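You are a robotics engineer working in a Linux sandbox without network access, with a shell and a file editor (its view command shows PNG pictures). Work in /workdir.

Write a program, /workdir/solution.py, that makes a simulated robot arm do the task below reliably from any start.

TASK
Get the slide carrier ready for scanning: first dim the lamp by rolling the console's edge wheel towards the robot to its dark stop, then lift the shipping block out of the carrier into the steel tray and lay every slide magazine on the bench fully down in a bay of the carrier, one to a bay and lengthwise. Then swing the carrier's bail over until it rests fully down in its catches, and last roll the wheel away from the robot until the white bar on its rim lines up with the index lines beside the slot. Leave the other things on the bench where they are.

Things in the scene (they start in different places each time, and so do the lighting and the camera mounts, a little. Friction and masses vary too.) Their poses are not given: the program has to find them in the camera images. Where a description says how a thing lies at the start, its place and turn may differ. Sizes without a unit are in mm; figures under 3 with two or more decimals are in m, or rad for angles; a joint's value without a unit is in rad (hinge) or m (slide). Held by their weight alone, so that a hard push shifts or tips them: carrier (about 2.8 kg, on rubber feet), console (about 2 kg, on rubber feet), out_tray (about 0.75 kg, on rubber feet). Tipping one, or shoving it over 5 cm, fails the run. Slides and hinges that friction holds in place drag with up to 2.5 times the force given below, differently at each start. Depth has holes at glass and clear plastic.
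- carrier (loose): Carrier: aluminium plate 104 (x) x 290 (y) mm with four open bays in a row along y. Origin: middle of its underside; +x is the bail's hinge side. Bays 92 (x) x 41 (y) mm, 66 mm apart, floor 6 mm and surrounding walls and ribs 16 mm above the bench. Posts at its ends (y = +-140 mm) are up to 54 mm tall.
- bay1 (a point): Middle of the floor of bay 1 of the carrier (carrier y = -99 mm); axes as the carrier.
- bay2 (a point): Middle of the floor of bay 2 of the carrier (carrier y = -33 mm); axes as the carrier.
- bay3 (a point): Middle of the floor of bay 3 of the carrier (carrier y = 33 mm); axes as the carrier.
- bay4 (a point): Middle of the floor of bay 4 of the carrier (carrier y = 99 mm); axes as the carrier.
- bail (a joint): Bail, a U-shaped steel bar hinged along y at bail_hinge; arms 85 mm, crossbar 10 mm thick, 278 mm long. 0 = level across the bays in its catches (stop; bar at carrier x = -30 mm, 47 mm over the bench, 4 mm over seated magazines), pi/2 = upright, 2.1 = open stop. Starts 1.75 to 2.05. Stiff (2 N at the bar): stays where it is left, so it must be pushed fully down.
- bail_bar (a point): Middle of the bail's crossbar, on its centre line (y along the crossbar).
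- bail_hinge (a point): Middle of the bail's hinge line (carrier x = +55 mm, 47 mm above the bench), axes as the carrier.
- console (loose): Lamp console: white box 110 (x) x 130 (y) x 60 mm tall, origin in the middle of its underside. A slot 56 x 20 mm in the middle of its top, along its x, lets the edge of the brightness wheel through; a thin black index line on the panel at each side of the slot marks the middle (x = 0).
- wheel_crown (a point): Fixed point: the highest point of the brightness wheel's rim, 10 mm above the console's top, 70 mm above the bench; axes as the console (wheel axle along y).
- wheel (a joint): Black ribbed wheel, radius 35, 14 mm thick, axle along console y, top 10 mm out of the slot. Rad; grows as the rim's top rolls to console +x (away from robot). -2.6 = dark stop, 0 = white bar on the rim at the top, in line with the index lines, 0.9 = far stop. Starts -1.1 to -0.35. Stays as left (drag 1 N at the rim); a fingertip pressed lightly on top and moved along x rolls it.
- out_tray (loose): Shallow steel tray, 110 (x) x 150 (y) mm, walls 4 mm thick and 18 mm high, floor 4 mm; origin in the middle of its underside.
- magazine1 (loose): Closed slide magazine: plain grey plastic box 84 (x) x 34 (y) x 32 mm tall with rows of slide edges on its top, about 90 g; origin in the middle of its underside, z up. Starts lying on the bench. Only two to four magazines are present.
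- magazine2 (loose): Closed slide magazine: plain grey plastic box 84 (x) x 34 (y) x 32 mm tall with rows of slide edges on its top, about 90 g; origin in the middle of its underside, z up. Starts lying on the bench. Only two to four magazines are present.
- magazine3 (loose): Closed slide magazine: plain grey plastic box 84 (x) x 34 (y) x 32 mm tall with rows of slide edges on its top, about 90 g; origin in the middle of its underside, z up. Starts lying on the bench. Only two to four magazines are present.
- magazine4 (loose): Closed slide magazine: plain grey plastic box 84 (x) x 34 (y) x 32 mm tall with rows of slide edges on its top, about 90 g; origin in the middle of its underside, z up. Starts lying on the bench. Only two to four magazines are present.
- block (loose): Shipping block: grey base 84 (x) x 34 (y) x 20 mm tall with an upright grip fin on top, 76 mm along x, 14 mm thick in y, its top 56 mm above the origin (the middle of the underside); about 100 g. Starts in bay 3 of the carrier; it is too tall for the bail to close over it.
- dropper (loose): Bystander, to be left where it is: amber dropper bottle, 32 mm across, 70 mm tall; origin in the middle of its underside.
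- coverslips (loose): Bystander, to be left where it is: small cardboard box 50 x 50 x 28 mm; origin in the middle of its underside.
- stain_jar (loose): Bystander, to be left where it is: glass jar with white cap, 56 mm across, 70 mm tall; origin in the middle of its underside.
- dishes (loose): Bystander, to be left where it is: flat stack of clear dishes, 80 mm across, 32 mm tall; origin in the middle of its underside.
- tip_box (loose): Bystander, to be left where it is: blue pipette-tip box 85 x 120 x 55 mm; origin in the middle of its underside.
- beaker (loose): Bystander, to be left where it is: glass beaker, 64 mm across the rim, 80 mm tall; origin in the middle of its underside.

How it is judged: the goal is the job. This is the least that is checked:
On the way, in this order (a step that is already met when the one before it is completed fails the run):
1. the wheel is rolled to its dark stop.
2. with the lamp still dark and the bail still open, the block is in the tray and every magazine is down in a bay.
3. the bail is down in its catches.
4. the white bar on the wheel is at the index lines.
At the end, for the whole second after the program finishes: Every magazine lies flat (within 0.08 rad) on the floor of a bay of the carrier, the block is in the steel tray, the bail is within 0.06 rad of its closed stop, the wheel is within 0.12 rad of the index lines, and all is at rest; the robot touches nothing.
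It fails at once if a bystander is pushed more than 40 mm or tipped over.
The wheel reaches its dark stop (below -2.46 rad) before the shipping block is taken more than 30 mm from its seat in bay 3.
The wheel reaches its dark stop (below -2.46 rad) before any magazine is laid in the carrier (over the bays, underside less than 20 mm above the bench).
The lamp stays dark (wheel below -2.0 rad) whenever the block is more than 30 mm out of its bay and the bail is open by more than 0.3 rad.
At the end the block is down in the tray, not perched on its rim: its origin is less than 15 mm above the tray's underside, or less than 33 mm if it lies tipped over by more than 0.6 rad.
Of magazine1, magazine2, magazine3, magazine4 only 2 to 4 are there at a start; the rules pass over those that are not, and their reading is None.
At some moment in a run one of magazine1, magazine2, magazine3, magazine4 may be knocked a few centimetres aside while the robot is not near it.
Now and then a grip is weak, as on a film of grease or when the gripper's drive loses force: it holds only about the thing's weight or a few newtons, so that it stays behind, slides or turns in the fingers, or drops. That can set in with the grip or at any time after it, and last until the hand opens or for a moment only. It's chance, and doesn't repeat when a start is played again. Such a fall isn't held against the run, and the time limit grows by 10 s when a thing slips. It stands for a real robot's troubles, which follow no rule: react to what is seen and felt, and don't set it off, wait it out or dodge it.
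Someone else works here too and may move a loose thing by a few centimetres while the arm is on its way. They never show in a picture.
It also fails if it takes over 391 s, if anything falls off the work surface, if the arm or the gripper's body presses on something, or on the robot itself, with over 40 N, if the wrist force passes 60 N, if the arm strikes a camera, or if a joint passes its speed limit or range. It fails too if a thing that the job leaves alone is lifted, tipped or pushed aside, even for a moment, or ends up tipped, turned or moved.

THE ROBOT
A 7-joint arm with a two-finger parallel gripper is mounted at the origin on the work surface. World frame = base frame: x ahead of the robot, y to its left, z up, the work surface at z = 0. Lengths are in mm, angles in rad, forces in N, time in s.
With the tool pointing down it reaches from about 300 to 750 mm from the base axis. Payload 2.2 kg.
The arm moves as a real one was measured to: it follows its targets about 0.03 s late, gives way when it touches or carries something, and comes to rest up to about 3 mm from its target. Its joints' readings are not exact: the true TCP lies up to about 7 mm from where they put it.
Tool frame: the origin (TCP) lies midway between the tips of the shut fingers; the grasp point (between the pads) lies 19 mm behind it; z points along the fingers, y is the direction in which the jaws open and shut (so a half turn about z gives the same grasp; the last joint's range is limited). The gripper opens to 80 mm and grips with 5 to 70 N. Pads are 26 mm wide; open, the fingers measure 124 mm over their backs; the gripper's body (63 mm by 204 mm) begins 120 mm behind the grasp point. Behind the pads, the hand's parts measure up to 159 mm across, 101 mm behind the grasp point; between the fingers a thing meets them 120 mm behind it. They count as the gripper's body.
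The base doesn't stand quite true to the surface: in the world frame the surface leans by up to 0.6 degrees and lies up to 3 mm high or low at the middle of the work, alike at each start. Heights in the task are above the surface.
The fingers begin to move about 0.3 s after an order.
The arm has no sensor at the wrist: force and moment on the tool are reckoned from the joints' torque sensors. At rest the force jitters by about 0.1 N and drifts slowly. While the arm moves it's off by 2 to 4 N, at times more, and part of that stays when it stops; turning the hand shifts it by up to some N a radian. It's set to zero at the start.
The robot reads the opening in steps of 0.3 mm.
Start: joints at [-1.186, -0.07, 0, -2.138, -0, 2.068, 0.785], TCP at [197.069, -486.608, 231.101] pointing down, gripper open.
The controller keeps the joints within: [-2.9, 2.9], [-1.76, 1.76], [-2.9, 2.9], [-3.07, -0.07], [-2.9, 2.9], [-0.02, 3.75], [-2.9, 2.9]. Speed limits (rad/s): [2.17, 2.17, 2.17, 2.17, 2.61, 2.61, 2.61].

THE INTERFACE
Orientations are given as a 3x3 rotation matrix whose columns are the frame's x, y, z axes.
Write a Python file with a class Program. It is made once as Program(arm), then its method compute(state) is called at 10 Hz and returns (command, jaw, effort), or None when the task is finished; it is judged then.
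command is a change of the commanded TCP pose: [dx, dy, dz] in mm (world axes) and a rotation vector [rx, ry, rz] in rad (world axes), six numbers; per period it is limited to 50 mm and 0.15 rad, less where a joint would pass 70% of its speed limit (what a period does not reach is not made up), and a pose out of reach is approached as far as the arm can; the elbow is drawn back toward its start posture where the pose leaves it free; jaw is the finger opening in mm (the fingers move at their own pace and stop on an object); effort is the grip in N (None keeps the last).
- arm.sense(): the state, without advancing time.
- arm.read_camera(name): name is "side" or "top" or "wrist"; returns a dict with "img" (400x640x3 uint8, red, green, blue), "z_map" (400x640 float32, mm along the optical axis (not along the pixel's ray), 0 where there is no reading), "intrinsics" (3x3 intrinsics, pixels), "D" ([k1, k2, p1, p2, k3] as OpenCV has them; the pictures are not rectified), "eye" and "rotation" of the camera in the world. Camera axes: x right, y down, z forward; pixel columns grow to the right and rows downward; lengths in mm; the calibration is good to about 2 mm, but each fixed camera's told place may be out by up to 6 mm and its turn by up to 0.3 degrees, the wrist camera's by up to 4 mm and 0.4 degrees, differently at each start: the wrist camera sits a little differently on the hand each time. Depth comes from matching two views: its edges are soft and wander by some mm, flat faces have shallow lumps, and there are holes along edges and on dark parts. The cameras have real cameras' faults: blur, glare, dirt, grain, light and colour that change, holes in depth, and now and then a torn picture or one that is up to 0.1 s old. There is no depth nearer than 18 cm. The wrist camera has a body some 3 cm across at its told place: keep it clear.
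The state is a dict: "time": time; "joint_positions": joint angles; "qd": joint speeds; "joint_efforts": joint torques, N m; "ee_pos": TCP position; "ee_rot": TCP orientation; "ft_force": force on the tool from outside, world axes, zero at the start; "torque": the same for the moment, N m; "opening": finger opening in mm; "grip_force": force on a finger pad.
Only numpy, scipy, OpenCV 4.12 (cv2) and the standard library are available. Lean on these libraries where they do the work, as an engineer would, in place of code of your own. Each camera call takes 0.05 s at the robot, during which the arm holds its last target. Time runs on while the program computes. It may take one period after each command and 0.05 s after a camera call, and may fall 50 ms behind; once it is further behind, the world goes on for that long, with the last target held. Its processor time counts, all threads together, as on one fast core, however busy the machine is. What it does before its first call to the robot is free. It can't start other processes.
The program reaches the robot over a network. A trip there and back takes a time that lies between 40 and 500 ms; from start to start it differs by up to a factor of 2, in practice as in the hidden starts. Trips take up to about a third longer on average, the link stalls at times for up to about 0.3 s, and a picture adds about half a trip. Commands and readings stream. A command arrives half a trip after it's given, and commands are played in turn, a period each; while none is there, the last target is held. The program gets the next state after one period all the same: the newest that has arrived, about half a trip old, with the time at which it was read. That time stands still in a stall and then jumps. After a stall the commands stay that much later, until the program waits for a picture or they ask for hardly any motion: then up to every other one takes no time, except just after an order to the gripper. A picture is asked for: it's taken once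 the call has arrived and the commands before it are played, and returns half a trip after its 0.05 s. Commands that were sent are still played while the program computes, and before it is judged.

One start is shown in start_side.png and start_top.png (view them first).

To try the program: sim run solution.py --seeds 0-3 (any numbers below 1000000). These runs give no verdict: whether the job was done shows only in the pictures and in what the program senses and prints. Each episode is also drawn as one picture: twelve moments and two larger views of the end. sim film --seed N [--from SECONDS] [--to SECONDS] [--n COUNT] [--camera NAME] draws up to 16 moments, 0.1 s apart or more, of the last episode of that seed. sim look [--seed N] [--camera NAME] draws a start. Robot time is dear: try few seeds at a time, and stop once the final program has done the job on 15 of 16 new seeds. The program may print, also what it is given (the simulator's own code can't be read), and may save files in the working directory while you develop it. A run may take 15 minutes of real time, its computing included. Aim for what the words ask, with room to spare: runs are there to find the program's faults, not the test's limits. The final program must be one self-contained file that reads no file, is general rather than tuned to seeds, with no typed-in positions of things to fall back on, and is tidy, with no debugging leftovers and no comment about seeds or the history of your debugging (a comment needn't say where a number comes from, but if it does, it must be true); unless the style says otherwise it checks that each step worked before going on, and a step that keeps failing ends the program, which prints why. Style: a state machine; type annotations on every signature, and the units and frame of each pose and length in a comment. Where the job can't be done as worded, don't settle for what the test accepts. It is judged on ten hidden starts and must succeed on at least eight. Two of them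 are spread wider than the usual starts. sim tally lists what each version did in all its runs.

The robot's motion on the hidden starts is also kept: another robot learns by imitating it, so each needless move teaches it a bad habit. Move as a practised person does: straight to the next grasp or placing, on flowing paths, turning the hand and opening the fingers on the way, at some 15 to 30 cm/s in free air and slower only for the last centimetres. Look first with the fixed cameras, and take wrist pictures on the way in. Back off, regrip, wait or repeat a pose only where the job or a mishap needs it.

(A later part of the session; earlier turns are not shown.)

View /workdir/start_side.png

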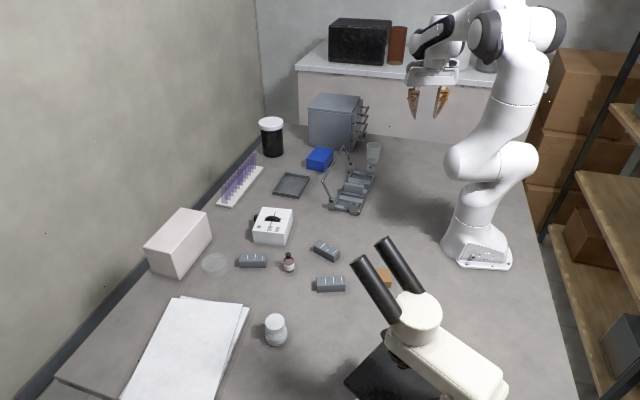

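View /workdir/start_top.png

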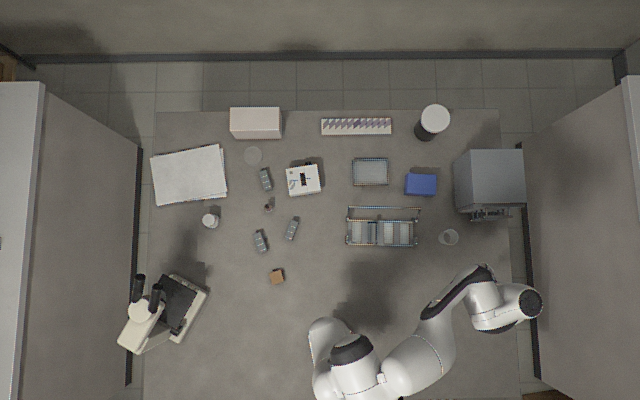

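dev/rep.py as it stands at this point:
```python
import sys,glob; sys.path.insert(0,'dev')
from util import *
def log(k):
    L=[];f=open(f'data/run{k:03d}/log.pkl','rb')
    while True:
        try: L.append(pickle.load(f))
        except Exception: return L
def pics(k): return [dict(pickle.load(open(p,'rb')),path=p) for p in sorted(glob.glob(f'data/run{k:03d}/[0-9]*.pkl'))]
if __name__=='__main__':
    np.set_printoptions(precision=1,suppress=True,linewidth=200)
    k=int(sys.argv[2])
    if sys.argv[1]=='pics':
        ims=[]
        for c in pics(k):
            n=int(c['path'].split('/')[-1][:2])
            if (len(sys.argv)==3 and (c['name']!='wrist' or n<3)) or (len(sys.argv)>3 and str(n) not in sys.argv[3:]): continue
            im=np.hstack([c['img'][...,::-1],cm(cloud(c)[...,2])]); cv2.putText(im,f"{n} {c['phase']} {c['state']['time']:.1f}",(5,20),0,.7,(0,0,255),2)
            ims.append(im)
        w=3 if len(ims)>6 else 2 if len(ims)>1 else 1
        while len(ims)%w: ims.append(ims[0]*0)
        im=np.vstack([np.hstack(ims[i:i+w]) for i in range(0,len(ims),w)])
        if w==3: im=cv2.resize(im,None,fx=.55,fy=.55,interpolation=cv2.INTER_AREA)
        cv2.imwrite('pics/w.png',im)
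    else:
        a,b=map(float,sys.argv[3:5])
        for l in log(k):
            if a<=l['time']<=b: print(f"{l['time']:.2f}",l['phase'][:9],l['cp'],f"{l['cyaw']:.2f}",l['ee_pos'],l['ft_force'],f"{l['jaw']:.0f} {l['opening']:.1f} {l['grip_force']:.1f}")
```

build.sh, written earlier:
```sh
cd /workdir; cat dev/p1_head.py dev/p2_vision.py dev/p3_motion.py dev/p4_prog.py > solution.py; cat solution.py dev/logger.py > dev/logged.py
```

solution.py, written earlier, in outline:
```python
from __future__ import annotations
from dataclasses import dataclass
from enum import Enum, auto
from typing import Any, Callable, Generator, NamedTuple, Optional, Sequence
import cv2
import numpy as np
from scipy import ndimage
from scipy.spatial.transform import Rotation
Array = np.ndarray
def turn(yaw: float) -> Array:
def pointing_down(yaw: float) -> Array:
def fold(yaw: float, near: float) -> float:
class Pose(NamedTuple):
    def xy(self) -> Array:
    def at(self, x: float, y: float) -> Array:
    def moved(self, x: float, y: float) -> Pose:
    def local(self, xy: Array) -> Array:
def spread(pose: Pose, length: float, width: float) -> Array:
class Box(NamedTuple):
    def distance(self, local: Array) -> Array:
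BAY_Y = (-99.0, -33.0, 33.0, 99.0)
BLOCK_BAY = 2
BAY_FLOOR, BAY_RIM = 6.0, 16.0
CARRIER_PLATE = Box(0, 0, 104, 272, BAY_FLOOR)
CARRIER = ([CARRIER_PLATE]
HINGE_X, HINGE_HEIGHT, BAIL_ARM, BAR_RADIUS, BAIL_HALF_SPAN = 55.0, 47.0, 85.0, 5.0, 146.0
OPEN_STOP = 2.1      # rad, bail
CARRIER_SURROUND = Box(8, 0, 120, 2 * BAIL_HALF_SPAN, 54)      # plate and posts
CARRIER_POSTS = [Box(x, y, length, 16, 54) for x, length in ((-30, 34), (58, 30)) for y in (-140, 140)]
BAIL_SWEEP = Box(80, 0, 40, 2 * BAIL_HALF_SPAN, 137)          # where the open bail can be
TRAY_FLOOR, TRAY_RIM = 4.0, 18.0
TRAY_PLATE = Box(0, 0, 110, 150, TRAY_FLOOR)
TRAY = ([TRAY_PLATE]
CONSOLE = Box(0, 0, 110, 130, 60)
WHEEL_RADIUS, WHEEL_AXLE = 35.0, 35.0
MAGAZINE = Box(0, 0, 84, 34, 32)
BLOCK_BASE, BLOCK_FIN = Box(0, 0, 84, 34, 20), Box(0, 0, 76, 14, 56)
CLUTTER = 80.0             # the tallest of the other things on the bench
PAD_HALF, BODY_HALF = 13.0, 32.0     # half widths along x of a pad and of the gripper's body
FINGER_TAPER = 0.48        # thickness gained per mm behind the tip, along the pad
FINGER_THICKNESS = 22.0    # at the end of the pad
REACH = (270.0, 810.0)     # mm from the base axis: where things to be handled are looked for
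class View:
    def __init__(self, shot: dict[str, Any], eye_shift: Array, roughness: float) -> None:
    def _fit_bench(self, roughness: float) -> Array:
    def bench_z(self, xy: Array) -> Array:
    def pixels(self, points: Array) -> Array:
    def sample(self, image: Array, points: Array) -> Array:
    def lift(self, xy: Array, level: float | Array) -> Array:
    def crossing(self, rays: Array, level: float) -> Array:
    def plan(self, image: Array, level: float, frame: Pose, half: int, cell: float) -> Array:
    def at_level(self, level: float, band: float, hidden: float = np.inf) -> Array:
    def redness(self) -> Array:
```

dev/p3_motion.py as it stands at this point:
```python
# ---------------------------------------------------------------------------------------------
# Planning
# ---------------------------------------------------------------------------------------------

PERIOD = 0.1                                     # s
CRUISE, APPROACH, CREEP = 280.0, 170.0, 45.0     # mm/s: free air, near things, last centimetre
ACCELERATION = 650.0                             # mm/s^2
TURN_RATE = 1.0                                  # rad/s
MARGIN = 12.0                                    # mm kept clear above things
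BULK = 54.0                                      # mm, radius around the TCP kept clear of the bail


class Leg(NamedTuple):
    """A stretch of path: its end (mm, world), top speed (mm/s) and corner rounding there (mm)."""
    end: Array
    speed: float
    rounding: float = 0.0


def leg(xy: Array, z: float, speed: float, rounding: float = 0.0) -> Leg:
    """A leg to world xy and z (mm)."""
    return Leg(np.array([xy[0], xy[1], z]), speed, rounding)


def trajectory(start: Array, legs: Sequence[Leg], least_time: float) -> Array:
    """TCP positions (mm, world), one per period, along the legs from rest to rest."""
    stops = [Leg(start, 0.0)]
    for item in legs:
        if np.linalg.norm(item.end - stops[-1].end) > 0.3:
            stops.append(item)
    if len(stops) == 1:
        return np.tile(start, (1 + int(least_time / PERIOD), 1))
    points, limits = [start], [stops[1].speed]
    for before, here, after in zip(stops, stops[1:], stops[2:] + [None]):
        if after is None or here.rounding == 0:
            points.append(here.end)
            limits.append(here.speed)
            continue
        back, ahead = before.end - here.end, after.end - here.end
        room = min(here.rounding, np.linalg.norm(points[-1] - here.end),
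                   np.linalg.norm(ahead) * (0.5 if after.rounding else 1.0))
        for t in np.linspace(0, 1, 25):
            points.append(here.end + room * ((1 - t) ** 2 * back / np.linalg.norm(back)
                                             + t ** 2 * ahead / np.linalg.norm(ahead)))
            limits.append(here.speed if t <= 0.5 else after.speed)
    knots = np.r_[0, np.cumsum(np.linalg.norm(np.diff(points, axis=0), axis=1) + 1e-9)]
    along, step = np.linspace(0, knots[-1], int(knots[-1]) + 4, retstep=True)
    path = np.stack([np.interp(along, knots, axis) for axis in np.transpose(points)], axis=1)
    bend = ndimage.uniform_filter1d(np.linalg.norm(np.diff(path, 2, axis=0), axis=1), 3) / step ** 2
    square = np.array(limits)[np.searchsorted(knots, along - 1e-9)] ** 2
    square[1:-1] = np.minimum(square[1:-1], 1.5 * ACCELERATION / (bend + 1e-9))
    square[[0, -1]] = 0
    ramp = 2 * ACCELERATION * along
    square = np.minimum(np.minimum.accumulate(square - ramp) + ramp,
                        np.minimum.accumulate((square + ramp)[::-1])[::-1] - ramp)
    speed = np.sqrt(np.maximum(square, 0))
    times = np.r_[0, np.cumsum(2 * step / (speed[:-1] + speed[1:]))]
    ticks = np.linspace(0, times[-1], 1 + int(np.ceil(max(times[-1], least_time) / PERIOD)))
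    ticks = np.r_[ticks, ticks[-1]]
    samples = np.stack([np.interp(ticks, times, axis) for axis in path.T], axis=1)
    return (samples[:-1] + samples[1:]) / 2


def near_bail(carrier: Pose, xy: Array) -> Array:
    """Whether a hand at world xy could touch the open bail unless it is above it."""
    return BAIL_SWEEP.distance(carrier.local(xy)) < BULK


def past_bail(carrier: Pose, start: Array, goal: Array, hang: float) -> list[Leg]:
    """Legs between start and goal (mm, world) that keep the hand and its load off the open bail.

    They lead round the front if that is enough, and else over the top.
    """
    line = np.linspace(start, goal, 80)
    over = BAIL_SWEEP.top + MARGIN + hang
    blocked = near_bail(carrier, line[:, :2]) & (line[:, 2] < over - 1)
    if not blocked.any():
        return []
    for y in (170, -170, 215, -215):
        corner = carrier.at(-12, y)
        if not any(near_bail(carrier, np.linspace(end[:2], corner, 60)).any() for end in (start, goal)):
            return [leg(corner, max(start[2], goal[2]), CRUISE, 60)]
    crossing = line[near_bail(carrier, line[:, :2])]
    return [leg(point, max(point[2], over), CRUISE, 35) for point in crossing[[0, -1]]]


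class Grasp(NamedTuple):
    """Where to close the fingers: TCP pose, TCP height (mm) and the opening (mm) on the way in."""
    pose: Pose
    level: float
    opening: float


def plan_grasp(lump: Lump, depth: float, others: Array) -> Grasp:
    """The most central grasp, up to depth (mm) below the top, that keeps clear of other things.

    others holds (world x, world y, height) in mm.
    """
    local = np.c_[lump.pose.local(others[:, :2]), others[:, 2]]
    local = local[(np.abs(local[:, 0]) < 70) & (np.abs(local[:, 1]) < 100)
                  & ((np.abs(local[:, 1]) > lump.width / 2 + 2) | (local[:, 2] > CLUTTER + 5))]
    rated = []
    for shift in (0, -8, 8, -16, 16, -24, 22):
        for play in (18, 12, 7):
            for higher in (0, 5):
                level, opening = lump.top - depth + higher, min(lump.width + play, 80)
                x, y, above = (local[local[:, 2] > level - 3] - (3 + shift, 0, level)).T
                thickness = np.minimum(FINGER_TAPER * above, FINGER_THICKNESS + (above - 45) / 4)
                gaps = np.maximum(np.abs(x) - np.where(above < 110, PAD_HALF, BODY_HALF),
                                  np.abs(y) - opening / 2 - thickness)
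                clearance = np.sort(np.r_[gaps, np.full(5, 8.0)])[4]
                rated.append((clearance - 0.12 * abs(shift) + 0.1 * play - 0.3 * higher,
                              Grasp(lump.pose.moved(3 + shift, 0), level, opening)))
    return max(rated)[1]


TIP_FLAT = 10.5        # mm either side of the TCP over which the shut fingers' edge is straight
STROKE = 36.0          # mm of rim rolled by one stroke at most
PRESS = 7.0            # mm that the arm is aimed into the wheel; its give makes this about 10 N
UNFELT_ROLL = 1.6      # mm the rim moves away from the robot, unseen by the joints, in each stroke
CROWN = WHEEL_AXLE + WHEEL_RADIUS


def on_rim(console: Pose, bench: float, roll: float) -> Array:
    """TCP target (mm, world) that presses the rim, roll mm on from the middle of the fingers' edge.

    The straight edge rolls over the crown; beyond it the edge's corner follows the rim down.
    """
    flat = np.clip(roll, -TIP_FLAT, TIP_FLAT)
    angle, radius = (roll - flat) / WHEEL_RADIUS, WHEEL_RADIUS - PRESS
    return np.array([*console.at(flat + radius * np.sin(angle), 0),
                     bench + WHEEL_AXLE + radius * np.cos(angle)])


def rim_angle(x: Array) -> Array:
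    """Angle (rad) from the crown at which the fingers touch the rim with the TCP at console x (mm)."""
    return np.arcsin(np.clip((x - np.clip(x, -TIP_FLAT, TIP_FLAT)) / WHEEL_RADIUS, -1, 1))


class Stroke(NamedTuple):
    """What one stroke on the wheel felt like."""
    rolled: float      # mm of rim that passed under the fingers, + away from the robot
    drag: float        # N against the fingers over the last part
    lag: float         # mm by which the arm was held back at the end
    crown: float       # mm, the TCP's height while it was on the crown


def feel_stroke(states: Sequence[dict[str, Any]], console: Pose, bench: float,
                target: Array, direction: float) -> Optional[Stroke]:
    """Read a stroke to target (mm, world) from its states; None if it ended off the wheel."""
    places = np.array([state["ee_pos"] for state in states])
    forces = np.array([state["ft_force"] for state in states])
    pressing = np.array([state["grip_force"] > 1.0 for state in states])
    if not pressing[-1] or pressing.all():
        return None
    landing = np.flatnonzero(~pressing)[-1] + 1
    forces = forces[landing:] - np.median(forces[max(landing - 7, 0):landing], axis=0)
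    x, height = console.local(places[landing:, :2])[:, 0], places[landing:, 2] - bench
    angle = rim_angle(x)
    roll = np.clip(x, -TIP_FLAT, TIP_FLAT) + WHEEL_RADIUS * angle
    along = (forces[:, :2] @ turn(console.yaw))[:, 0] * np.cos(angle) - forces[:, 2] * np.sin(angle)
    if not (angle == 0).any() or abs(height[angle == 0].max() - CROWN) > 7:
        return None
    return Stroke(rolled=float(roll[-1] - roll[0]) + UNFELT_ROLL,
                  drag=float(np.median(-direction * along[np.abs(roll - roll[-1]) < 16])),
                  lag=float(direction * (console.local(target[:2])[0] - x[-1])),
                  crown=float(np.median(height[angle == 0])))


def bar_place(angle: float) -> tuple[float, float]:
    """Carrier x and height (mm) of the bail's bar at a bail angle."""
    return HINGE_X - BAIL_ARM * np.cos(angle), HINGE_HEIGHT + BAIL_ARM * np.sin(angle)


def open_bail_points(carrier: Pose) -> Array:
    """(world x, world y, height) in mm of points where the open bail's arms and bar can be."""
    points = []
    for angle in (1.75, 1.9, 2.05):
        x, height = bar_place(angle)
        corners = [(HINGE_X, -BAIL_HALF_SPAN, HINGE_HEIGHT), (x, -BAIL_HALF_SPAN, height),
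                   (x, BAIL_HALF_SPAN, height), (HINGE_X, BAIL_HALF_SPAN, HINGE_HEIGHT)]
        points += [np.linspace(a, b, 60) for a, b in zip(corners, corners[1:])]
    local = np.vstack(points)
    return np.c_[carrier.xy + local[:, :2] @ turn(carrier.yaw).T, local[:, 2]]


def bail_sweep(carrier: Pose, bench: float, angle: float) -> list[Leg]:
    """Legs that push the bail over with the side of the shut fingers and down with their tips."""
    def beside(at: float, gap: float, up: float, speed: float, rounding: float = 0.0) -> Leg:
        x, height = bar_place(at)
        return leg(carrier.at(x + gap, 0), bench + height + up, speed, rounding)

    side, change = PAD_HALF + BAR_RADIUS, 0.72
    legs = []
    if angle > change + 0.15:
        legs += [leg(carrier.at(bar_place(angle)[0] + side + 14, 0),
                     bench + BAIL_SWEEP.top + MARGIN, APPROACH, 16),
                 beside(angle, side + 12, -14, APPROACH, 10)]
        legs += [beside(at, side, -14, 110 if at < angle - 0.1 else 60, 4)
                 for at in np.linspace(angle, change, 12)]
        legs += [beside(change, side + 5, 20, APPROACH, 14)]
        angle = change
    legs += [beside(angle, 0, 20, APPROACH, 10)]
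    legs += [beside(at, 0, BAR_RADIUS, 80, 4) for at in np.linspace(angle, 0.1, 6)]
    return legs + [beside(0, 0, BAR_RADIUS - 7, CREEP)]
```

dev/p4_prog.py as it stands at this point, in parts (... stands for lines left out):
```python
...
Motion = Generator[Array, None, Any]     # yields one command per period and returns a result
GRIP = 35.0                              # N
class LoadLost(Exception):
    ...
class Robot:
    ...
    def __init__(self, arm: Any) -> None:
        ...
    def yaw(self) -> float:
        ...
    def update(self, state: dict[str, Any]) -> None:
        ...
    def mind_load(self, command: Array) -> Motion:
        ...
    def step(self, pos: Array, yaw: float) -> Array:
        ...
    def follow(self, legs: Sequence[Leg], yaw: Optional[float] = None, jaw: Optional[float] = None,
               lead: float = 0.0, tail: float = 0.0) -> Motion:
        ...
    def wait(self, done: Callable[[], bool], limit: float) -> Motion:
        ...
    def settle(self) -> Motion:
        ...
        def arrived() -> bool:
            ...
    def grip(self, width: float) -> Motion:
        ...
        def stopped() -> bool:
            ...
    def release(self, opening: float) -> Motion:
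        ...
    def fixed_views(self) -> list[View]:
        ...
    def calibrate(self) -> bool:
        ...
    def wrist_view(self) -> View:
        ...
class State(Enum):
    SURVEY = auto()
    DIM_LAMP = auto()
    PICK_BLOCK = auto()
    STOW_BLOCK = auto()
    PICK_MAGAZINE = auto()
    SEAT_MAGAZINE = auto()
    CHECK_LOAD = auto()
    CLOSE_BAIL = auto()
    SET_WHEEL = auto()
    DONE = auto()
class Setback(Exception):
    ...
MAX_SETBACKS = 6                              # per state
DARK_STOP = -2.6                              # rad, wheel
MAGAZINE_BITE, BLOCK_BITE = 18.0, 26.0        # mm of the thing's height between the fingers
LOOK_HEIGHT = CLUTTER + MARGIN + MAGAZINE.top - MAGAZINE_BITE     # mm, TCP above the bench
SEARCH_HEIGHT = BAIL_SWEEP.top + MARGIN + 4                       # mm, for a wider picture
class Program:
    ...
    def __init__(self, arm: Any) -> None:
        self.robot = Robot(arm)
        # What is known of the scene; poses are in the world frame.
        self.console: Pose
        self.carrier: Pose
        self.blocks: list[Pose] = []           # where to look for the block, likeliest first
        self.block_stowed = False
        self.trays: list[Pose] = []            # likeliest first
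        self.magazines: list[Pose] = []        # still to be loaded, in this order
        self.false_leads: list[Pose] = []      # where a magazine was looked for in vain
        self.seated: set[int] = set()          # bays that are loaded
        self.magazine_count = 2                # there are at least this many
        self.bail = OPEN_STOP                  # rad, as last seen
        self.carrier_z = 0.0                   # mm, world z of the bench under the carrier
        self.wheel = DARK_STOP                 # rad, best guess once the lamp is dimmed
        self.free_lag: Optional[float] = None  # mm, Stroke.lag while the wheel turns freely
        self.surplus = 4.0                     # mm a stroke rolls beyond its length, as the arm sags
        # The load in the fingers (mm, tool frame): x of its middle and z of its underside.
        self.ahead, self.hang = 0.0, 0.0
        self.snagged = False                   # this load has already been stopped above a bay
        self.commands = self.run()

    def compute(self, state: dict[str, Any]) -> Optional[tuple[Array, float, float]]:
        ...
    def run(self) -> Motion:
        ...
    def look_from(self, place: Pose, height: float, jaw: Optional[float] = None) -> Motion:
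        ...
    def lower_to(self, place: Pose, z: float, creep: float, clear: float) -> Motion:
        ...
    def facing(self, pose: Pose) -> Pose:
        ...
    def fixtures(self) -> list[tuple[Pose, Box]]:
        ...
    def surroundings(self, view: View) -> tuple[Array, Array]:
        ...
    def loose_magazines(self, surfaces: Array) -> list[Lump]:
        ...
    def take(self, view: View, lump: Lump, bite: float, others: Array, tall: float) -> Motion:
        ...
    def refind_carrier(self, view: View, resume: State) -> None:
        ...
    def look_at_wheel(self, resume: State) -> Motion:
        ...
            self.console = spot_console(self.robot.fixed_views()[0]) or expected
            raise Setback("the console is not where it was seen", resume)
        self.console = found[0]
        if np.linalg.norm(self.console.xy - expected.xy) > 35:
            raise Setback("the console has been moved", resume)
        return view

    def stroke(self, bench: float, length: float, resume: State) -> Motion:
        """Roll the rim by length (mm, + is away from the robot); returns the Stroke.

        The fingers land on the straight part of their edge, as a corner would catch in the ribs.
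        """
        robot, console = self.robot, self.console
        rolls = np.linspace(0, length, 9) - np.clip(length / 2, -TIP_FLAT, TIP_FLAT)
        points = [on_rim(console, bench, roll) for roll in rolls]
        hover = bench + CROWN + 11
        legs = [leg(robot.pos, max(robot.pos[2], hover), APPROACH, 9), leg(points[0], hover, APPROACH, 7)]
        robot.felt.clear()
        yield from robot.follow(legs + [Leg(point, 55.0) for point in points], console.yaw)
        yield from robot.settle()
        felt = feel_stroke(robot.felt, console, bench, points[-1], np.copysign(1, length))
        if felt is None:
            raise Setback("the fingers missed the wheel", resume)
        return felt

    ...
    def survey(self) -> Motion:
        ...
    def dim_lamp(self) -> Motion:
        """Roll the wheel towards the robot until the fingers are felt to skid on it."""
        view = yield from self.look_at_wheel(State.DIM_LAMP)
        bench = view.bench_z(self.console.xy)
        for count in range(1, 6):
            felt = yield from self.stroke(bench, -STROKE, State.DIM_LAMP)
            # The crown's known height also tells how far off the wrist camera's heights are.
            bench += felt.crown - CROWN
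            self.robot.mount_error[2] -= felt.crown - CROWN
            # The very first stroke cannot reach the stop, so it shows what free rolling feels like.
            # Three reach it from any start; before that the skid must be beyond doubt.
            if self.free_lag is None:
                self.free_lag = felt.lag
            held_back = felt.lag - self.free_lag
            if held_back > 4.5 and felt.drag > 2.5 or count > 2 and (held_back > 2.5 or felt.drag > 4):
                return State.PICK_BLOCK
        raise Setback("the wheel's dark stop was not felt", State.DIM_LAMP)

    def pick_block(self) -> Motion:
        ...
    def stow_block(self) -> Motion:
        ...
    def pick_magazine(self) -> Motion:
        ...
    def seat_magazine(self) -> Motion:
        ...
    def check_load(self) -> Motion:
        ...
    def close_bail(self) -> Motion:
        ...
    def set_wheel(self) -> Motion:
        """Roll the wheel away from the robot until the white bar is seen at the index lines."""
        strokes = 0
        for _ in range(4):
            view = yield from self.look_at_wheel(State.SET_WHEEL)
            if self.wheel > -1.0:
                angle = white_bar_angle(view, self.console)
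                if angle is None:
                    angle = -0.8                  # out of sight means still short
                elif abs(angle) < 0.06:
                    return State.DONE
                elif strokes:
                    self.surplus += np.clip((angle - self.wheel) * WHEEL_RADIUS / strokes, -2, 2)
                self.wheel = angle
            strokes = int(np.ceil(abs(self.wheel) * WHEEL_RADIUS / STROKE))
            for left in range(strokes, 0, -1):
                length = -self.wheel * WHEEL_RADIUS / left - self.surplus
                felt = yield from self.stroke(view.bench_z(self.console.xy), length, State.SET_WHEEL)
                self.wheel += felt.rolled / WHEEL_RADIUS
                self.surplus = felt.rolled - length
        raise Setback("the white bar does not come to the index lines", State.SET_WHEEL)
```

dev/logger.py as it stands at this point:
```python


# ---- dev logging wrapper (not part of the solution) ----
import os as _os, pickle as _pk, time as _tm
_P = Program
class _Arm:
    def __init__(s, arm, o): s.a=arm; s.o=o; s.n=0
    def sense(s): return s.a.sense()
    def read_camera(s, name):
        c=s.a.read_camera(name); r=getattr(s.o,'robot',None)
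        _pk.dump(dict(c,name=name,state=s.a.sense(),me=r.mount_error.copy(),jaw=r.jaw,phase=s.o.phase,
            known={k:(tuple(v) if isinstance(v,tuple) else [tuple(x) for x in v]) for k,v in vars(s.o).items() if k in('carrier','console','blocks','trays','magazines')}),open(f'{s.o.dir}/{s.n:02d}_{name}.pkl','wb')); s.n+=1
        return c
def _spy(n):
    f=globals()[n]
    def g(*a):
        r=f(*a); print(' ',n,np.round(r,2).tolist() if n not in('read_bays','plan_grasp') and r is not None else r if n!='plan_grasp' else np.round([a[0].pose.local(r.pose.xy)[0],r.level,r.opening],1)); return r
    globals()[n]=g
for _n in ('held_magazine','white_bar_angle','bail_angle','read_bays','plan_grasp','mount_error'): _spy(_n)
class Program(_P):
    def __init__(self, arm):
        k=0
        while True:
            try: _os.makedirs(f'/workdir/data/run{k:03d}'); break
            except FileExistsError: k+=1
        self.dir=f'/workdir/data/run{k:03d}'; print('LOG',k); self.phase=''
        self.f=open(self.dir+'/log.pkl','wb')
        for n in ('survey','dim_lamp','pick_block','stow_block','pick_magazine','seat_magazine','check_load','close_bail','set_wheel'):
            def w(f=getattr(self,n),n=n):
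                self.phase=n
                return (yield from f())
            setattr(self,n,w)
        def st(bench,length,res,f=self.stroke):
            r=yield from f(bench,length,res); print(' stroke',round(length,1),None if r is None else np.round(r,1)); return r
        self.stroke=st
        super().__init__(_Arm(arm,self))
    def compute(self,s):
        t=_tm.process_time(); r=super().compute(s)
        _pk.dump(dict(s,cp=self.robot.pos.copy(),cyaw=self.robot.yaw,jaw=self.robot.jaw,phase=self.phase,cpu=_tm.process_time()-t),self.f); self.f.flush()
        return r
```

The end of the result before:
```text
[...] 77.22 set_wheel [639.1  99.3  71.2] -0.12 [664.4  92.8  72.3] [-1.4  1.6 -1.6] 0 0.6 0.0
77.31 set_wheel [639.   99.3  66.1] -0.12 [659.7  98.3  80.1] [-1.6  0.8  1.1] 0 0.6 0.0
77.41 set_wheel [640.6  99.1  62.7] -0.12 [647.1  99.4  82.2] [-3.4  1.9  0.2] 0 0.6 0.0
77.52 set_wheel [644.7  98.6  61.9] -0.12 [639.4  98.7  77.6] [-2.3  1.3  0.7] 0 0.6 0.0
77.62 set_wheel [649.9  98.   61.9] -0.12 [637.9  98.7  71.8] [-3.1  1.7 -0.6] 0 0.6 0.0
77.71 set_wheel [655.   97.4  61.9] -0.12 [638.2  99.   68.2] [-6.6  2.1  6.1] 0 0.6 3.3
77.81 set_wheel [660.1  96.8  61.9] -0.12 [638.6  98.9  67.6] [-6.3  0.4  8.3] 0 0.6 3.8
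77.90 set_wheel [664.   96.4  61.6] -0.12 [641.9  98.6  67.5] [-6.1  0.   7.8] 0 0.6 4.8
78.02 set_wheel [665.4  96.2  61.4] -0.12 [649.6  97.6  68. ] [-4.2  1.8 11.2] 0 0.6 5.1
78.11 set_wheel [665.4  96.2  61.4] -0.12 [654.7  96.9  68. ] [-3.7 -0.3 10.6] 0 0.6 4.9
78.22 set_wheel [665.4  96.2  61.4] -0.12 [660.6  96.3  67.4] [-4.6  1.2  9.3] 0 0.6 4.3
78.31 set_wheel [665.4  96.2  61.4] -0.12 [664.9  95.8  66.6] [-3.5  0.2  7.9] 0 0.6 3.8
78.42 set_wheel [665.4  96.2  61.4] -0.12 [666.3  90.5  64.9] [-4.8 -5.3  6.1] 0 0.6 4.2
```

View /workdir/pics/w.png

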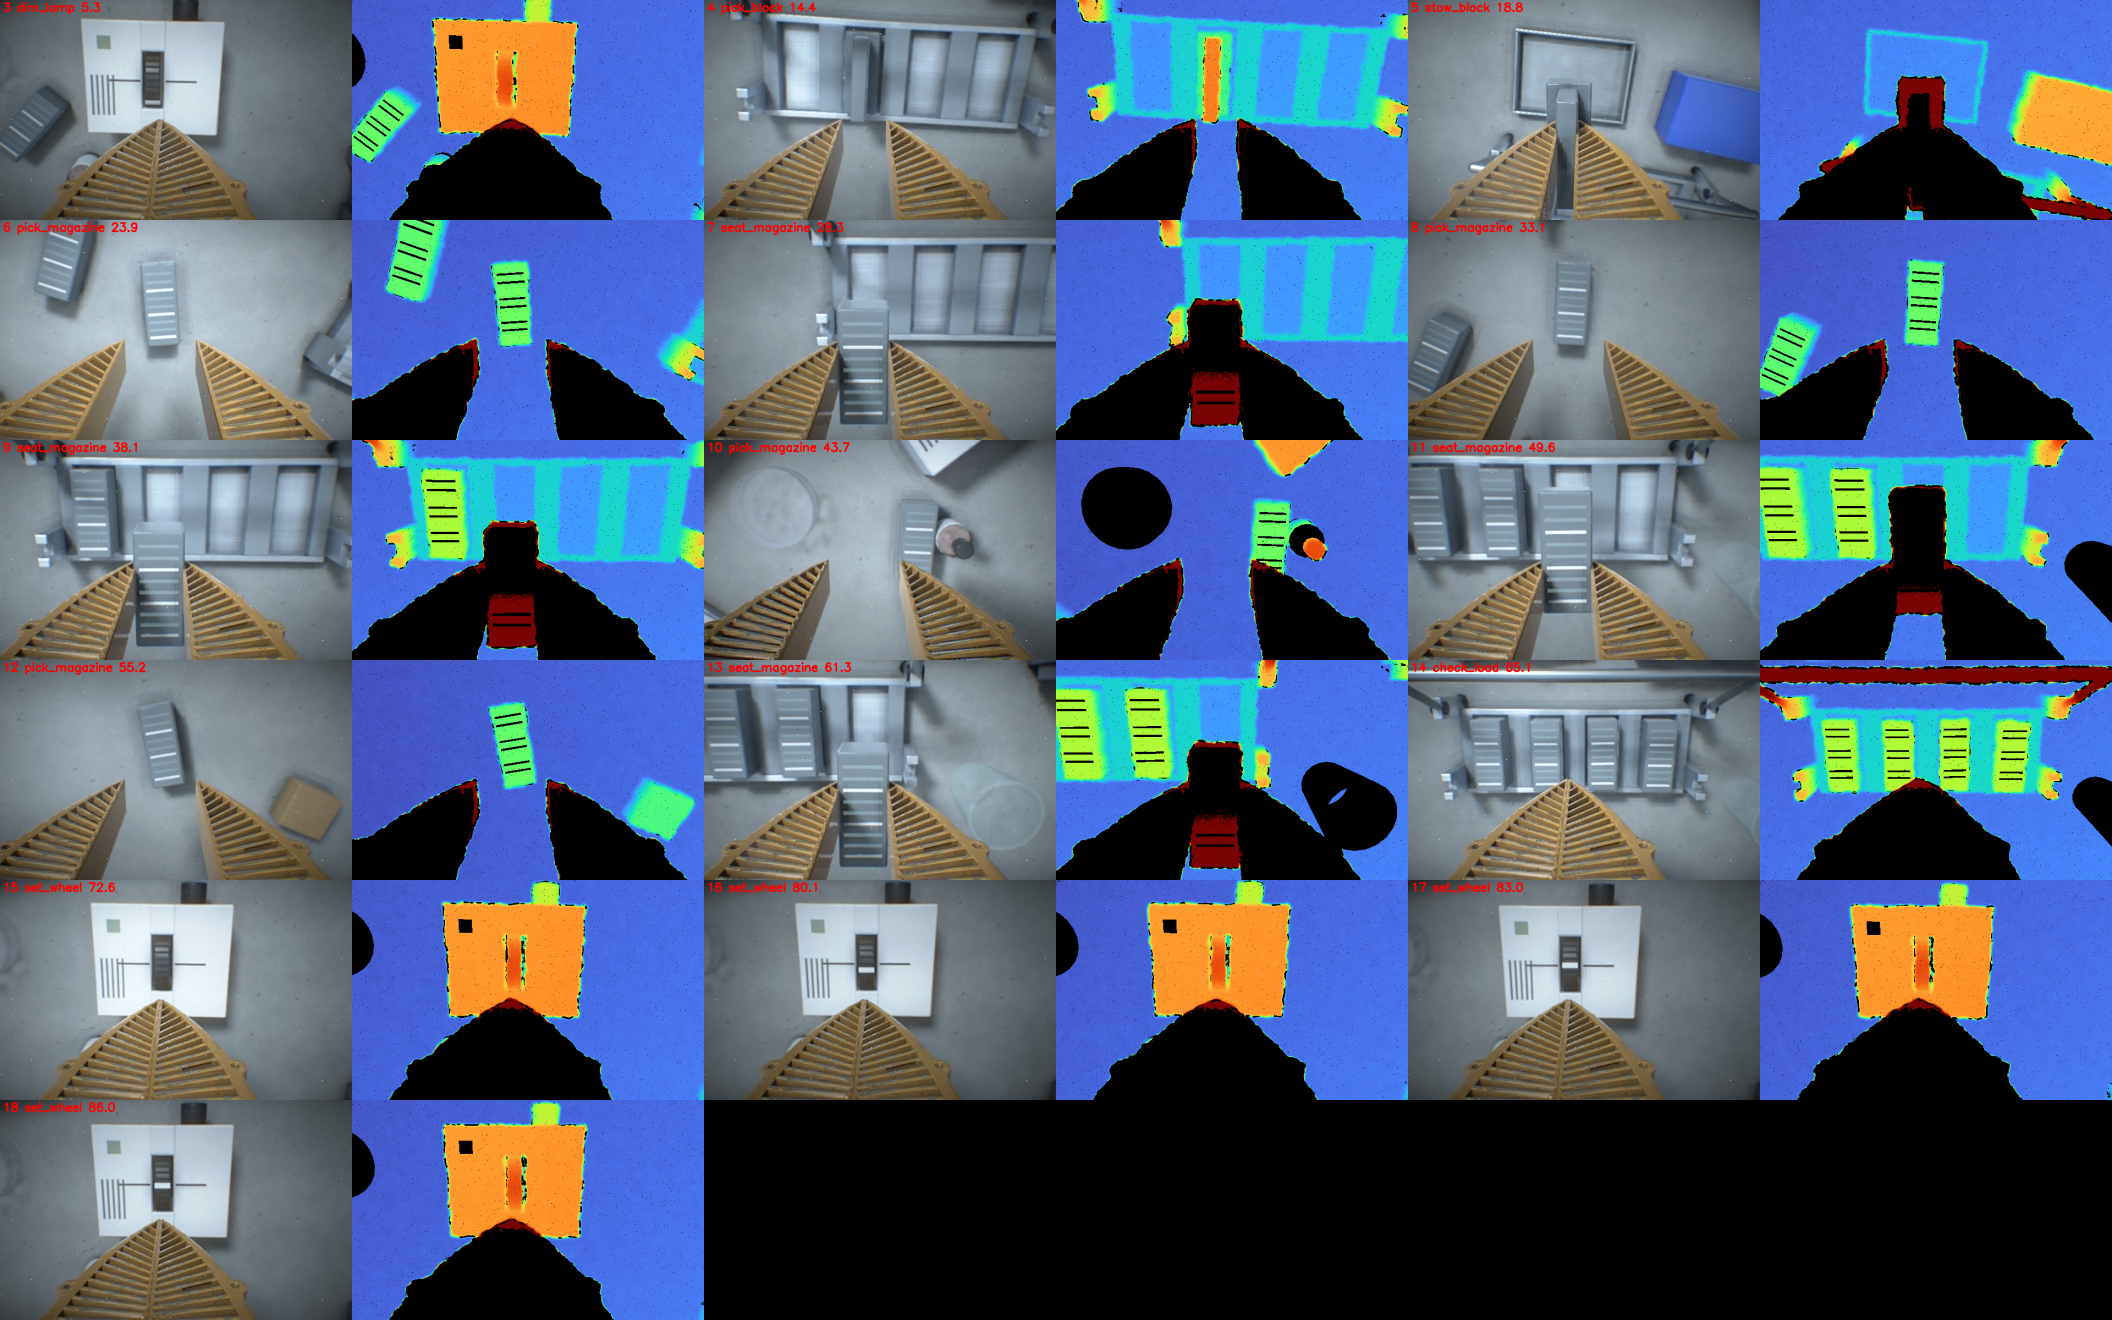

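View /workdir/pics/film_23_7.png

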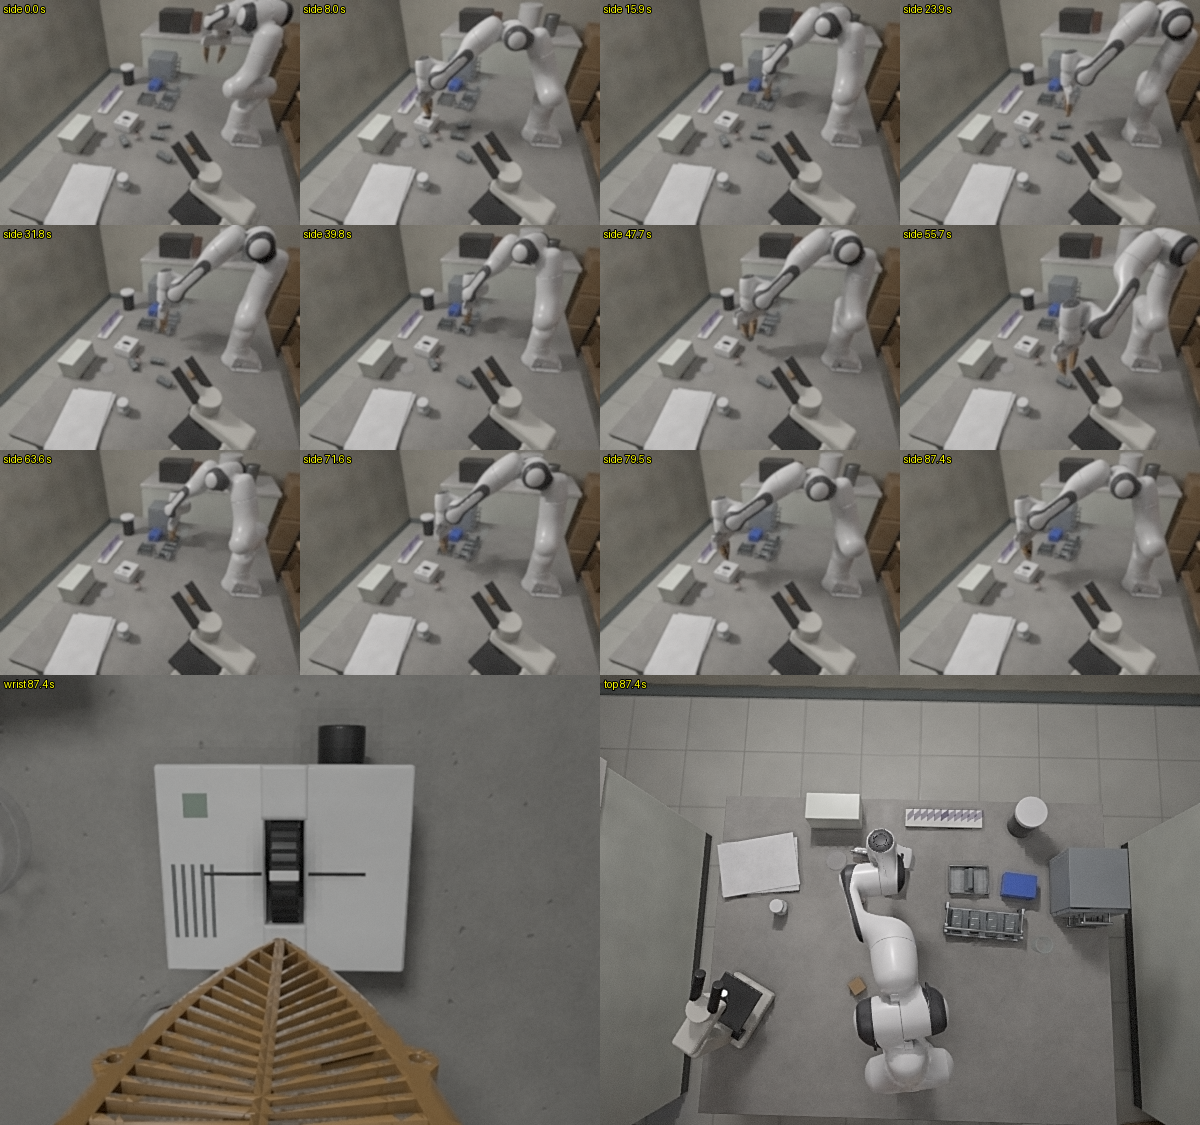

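```bash
cd /workdir; python3 - <<'EOF'
s=open('dev/p3_motion.py').read()
s=s.replace("PRESS = 7.0            # mm that the arm is aimed into the wheel; its give makes this about 10 N\n",
"""# How deep (mm) the arm is aimed into the wheel; its give turns each mm into about 1.5 N.  The firm
# press makes the skid at the stop plain to feel, the light one rolls more exactly.
FIRM, LIGHT = 7.0, 4.5
""")
s=s.replace("def on_rim(console: Pose, bench: float, roll: float)","def on_rim(console: Pose, bench: float, roll: float, press: float)").replace("WHEEL_RADIUS - PRESS","WHEEL_RADIUS - press")
s=s.replace("UNFELT_ROLL = 1.6","UNFELT_ROLL = 1.1")
open('dev/p3_motion.py','w').write(s)
s=open('dev/p4_prog.py').read()
s=s.replace("def stroke(self, bench: float, length: float, resume: State)","def stroke(self, bench: float, length: float, press: float, resume: State)").replace("on_rim(console, bench, roll)","on_rim(console, bench, roll, press)")
s=s.replace("-STROKE, State.DIM_LAMP","-STROKE, FIRM, State.DIM_LAMP").replace("length, State.SET_WHEEL","length, LIGHT, State.SET_WHEEL").replace("self.surplus = 4.0","self.surplus = 2.5")
open('dev/p4_prog.py','w').write(s)
s=open('dev/logger.py').read()
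s=s.replace("def st(bench,length,res,f=self.stroke):\n            r=yield from f(bench,length,res);","def st(bench,length,*a,f=self.stroke):\n            r=yield from f(bench,length,*a); yy=self.console.local(self.robot.state['ee_pos'][:2])[1];").replace("np.round(r,1)); return r","np.round(r,1),'y',round(yy,1)); return r")
open('dev/logger.py','w').write(s)
EOF
sh dev/build.sh; cp dev/logged.py dev/exp3.py; cat >> dev/exp3.py <<'EOF'
class Program(Program):
    def pick_block(self):
        yield from ()
        return State.SET_WHEEL
EOF
sim tally | tail -8; sim run dev/exp3.py --seeds 7-10 | grep -v drawn
```

```bash
cd /workdir; cat > dev/t4.py <<'EOF'
import sys,time,os; sys.path.insert(0,'dev'); sys.path.insert(0,'.')
from rep import *
from solution import *
np.set_printoptions(precision=0,suppress=True,linewidth=200,legacy='1.25')
for k in range(12):
    d=pickle.load(open(f'data/start{k}.pkl','rb'))
    for a,b in (('top','side'),('top2','side2')):
        T=View(d[a],np.zeros(3),6); S=View(d[b],np.zeros(3),6)
        con=spot_console(T); car=spot_carrier(T); tr=spot_trays([T,S],car); m2=spot_magazines([T,S],car,con); t=time.process_time(); m1=spot_magazines([T],car,con)
        print(k,np.array(con)[:2],np.array(car)[:2],np.array(tr[0])[:2],len(m2),len(m1),np.array([min(np.linalg.norm(p.xy-q.xy) for q in m2) for p in m1]),round(time.process_time()-t,2))
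EOF
python3 dev/t4.py; python3 dev/rep.py pics 5 6 8 9 11
```

View /workdir/pics/w.png

```text
version 1, dev/grab.py: 12 runs, on seeds 0-11; peak wrist force 0 N, highest fall 0 mm, largest shift of a thing to be left alone 0 mm
version 2, dev/survey.py: 1 runs, on seeds 0; peak wrist force 2 N, highest fall 0 mm, largest shift of a thing to be left alone 0 mm
version 3, dev/exp1.py: 1 runs, on seeds 4; peak wrist force 7 N, highest fall 0 mm, largest shift of a thing to be left alone 0 mm
version 4, dev/logged.py: 1 runs, on seeds 4; peak wrist force 11 N, highest fall 0 mm, largest shift of a thing to be left alone 0 mm
version 5, dev/exp2.py: 1 runs, on seeds 4; peak wrist force 9 N, highest fall 0 mm, largest shift of a thing to be left alone 0 mm
version 6, dev/logged.py: 3 runs, on seeds 0-2; peak wrist force 13 N, highest fall 0 mm, largest shift of a thing to be left alone 0 mm
version 7, dev/logged.py: 4 runs, on seeds 5-8; peak wrist force 15 N, highest fall 0 mm, largest shift of a thing to be left alone 1 mm
The program as it stands hasn't run.
seed 7: ran (21.73 s, 0.38 s of it while the program computed)
  peaks (forces smoothed over 0.04 s; joint_speed as a share of its limit): {'wrist_N': 12.27, 'joint_speed': 0.29}
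  printed:
    LOG 10
      mount_error [1.38, 0.62, 0.0]
     stroke -36.0 [-31.4   1.2  -0.5  67.8] y 0.1
     stroke -36.0 [-32.5   0.4  -0.8  69.3] y -0.1
     stroke -36.0 [-24.3   8.2   7.3  69.9] y 0.4
     stroke 27.8 [30.8 -0.5 -1.7 70.7] y -0.1
     stroke 27.2 [29.8  0.1 -1.6 70.7] y 0.0
     stroke 27.8 [30.2  1.5 -1.7 70.7] y 0.1
      white_bar_angle 0.02
    19.8 s: done, 0 magazines loaded.
seed 8: ran (19.5 s, 0.37 s of it while the program computed)
  peaks (forces smoothed over 0.04 s; joint_speed as a share of its limit): {'wrist_N': 12.91, 'joint_speed': 0.28}; upsets: ['magazine1 was moved 16 mm at 7.0 s', 'magazine3 knocked at 15.1 s']
  printed:
    LOG 11
      mount_error [2.38, 0.88, 0.0]
     stroke -36.0 [-30.7   2.2   0.7  68.5] y -0.8
     stroke -36.0 [-22.9   4.9   8.6  69.7] y -0.9
     stroke 27.8 [29.5  1.2 -1.  70.5] y 0.4
     stroke 29.1 [31.1  1.2 -1.1 70.5] y 0.5
     stroke 28.5 [30.8  3.  -1.  70.5] y 0.4
      white_bar_angle 0.03
    17.6 s: done, 0 magazines loaded.
seed 9: ran (20.8 s, 0.39 s of it while the program computed)
  peaks (forces smoothed over 0.04 s; joint_speed as a share of its limit): {'wrist_N': 13.03, 'joint_speed': 0.44}
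  printed:
    LOG 9
      mount_error [0.88, -2.0, 0.0]
     stroke -36.0 [-30.    1.3   0.7  67. ] y 0.3
     stroke -36.0 [-30.9   2.3   0.2  69.3] y -6.3
     stroke -36.0 [-23.3   6.4   7.6  69.8] y 0.8
     stroke 27.8 [29.6  0.8 -1.1 70.5] y -0.0
     stroke 28.9 [31.2  3.2 -1.1 70.5] y 0.1
     stroke 27.9 [30.3  2.3 -1.  70.5] y 0.2
      white_bar_angle 0.03
    19.0 s: done, 0 magazines loaded.
seed 10: ran (22.63 s, 0.35 s of it while the program computed)
  peaks (forces smoothed over 0.04 s; joint_speed as a share of its limit): {'wrist_N': 13.67, 'joint_speed': 0.29}; upsets: ['magazine2 knocked at 15.7 s']
  printed:
    LOG 8
      mount_error [3.0, 2.12, 0.0]
     stroke -36.0 [-32.3   2.3  -0.5  69.5] y 7.2
     stroke -36.0 [-32.4   1.4  -1.   69.8] y 7.0
     stroke -36.0 [-21.9  10.1   9.1  70. ] y 0.4
     stroke 27.8 [30.7  1.  -1.7 70.5] y -0.2
     stroke 27.3 [30.8  2.6 -1.5 70.5] y -0.1
     stroke 26.1 [29.6  0.7 -1.4 70.4] y -0.0
      white_bar_angle -0.0
    20.6 s: done, 0 magazines loaded.
4 run
```

```text
0 [640. 121.] [ 526. -139.] [ 660. -165.] 2 2 [6. 8.] 0.04
0 [640. 121.] [ 526. -144.] [ 660. -165.] 2 2 [4. 6.] 0.05
1 [644.  61.] [ 415. -245.] [ 614. -142.] 3 4 [  4.   4.   9. 211.] 0.05
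1 [644.  61.] [ 415. -240.] [ 614. -142.] 3 3 [6. 4. 9.] 0.05
2 [666. -34.] [ 482. -227.] [ 660. -237.] 4 4 [ 3.  4.  4. 11.] 0.05
2 [666. -34.] [ 487. -226.] [ 664. -231.] 4 4 [6. 6. 4. 8.] 0.05
3 [637. 103.] [ 464. -208.] [ 660. -240.] 3 3 [1. 0. 0.] 0.05
3 [636. 106.] [ 458. -213.] [ 663. -241.] 3 3 [8. 1. 0.] 0.05
4 [650. 155.] [ 516. -244.] [710. -68.] 4 5 [  8.   2.   8.   6. 192.] 0.05
4 [650. 150.] [ 521. -239.] [705. -70.] 4 5 [  4.   0.   6.   3. 252.] 0.05
5 [641.  63.] [ 480. -175.] [ 666. -115.] 4 4 [6. 8. 3. 5.] 0.05
5 [640.  61.] [ 485. -180.] [538. 242.] 4 5 [541.   8.   4.   7.   4.] 0.05
6 [618. 128.] [ 453. -112.] [ 635. -120.] 3 3 [5. 8. 4.] 0.05
6 [622. 126.] [ 453. -112.] [ 632. -124.] 3 4 [  6.   3.   8. 172.] 0.05
7 [645.  90.] [ 460. -270.] [ 629. -215.] 4 4 [6. 0. 4. 3.] 0.05
7 [645.  90.] [ 458. -268.] [ 630. -215.] 4 4 [4. 1. 6. 6.] 0.05
8 [619.  88.] [444. -50.] [ 645. -285.] 3 3 [6. 9. 6.] 0.05
8 [619.  88.] [444. -45.] [ 645. -285.] 3 3 [7. 3. 5.] 0.06
9 [624.  84.] [ 483. -131.] [ 667. -160.] 3 4 [  7.   4. 630.   4.] 0.05
9 [625.  90.] [ 483. -136.] [ 670. -160.] 3 3 [4. 4. 8.] 0.05
10 [635.  86.] [ 413. -213.] [ 615. -146.] 3 3 [3. 8. 4.] 0.05
10 [639.  84.] [ 413. -213.] [ 615. -146.] 3 4 [  4. 623.   6.   4.] 0.05
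11 [650. 100.] [ 420. -249.] [ 630. -230.] 4 4 [11.  8.  7.  8.] 0.05
11 [645. 100.] [ 420. -244.] [ 625. -230.] 3 5 [  8.   8. 120.   8. 131.] 0.06
```

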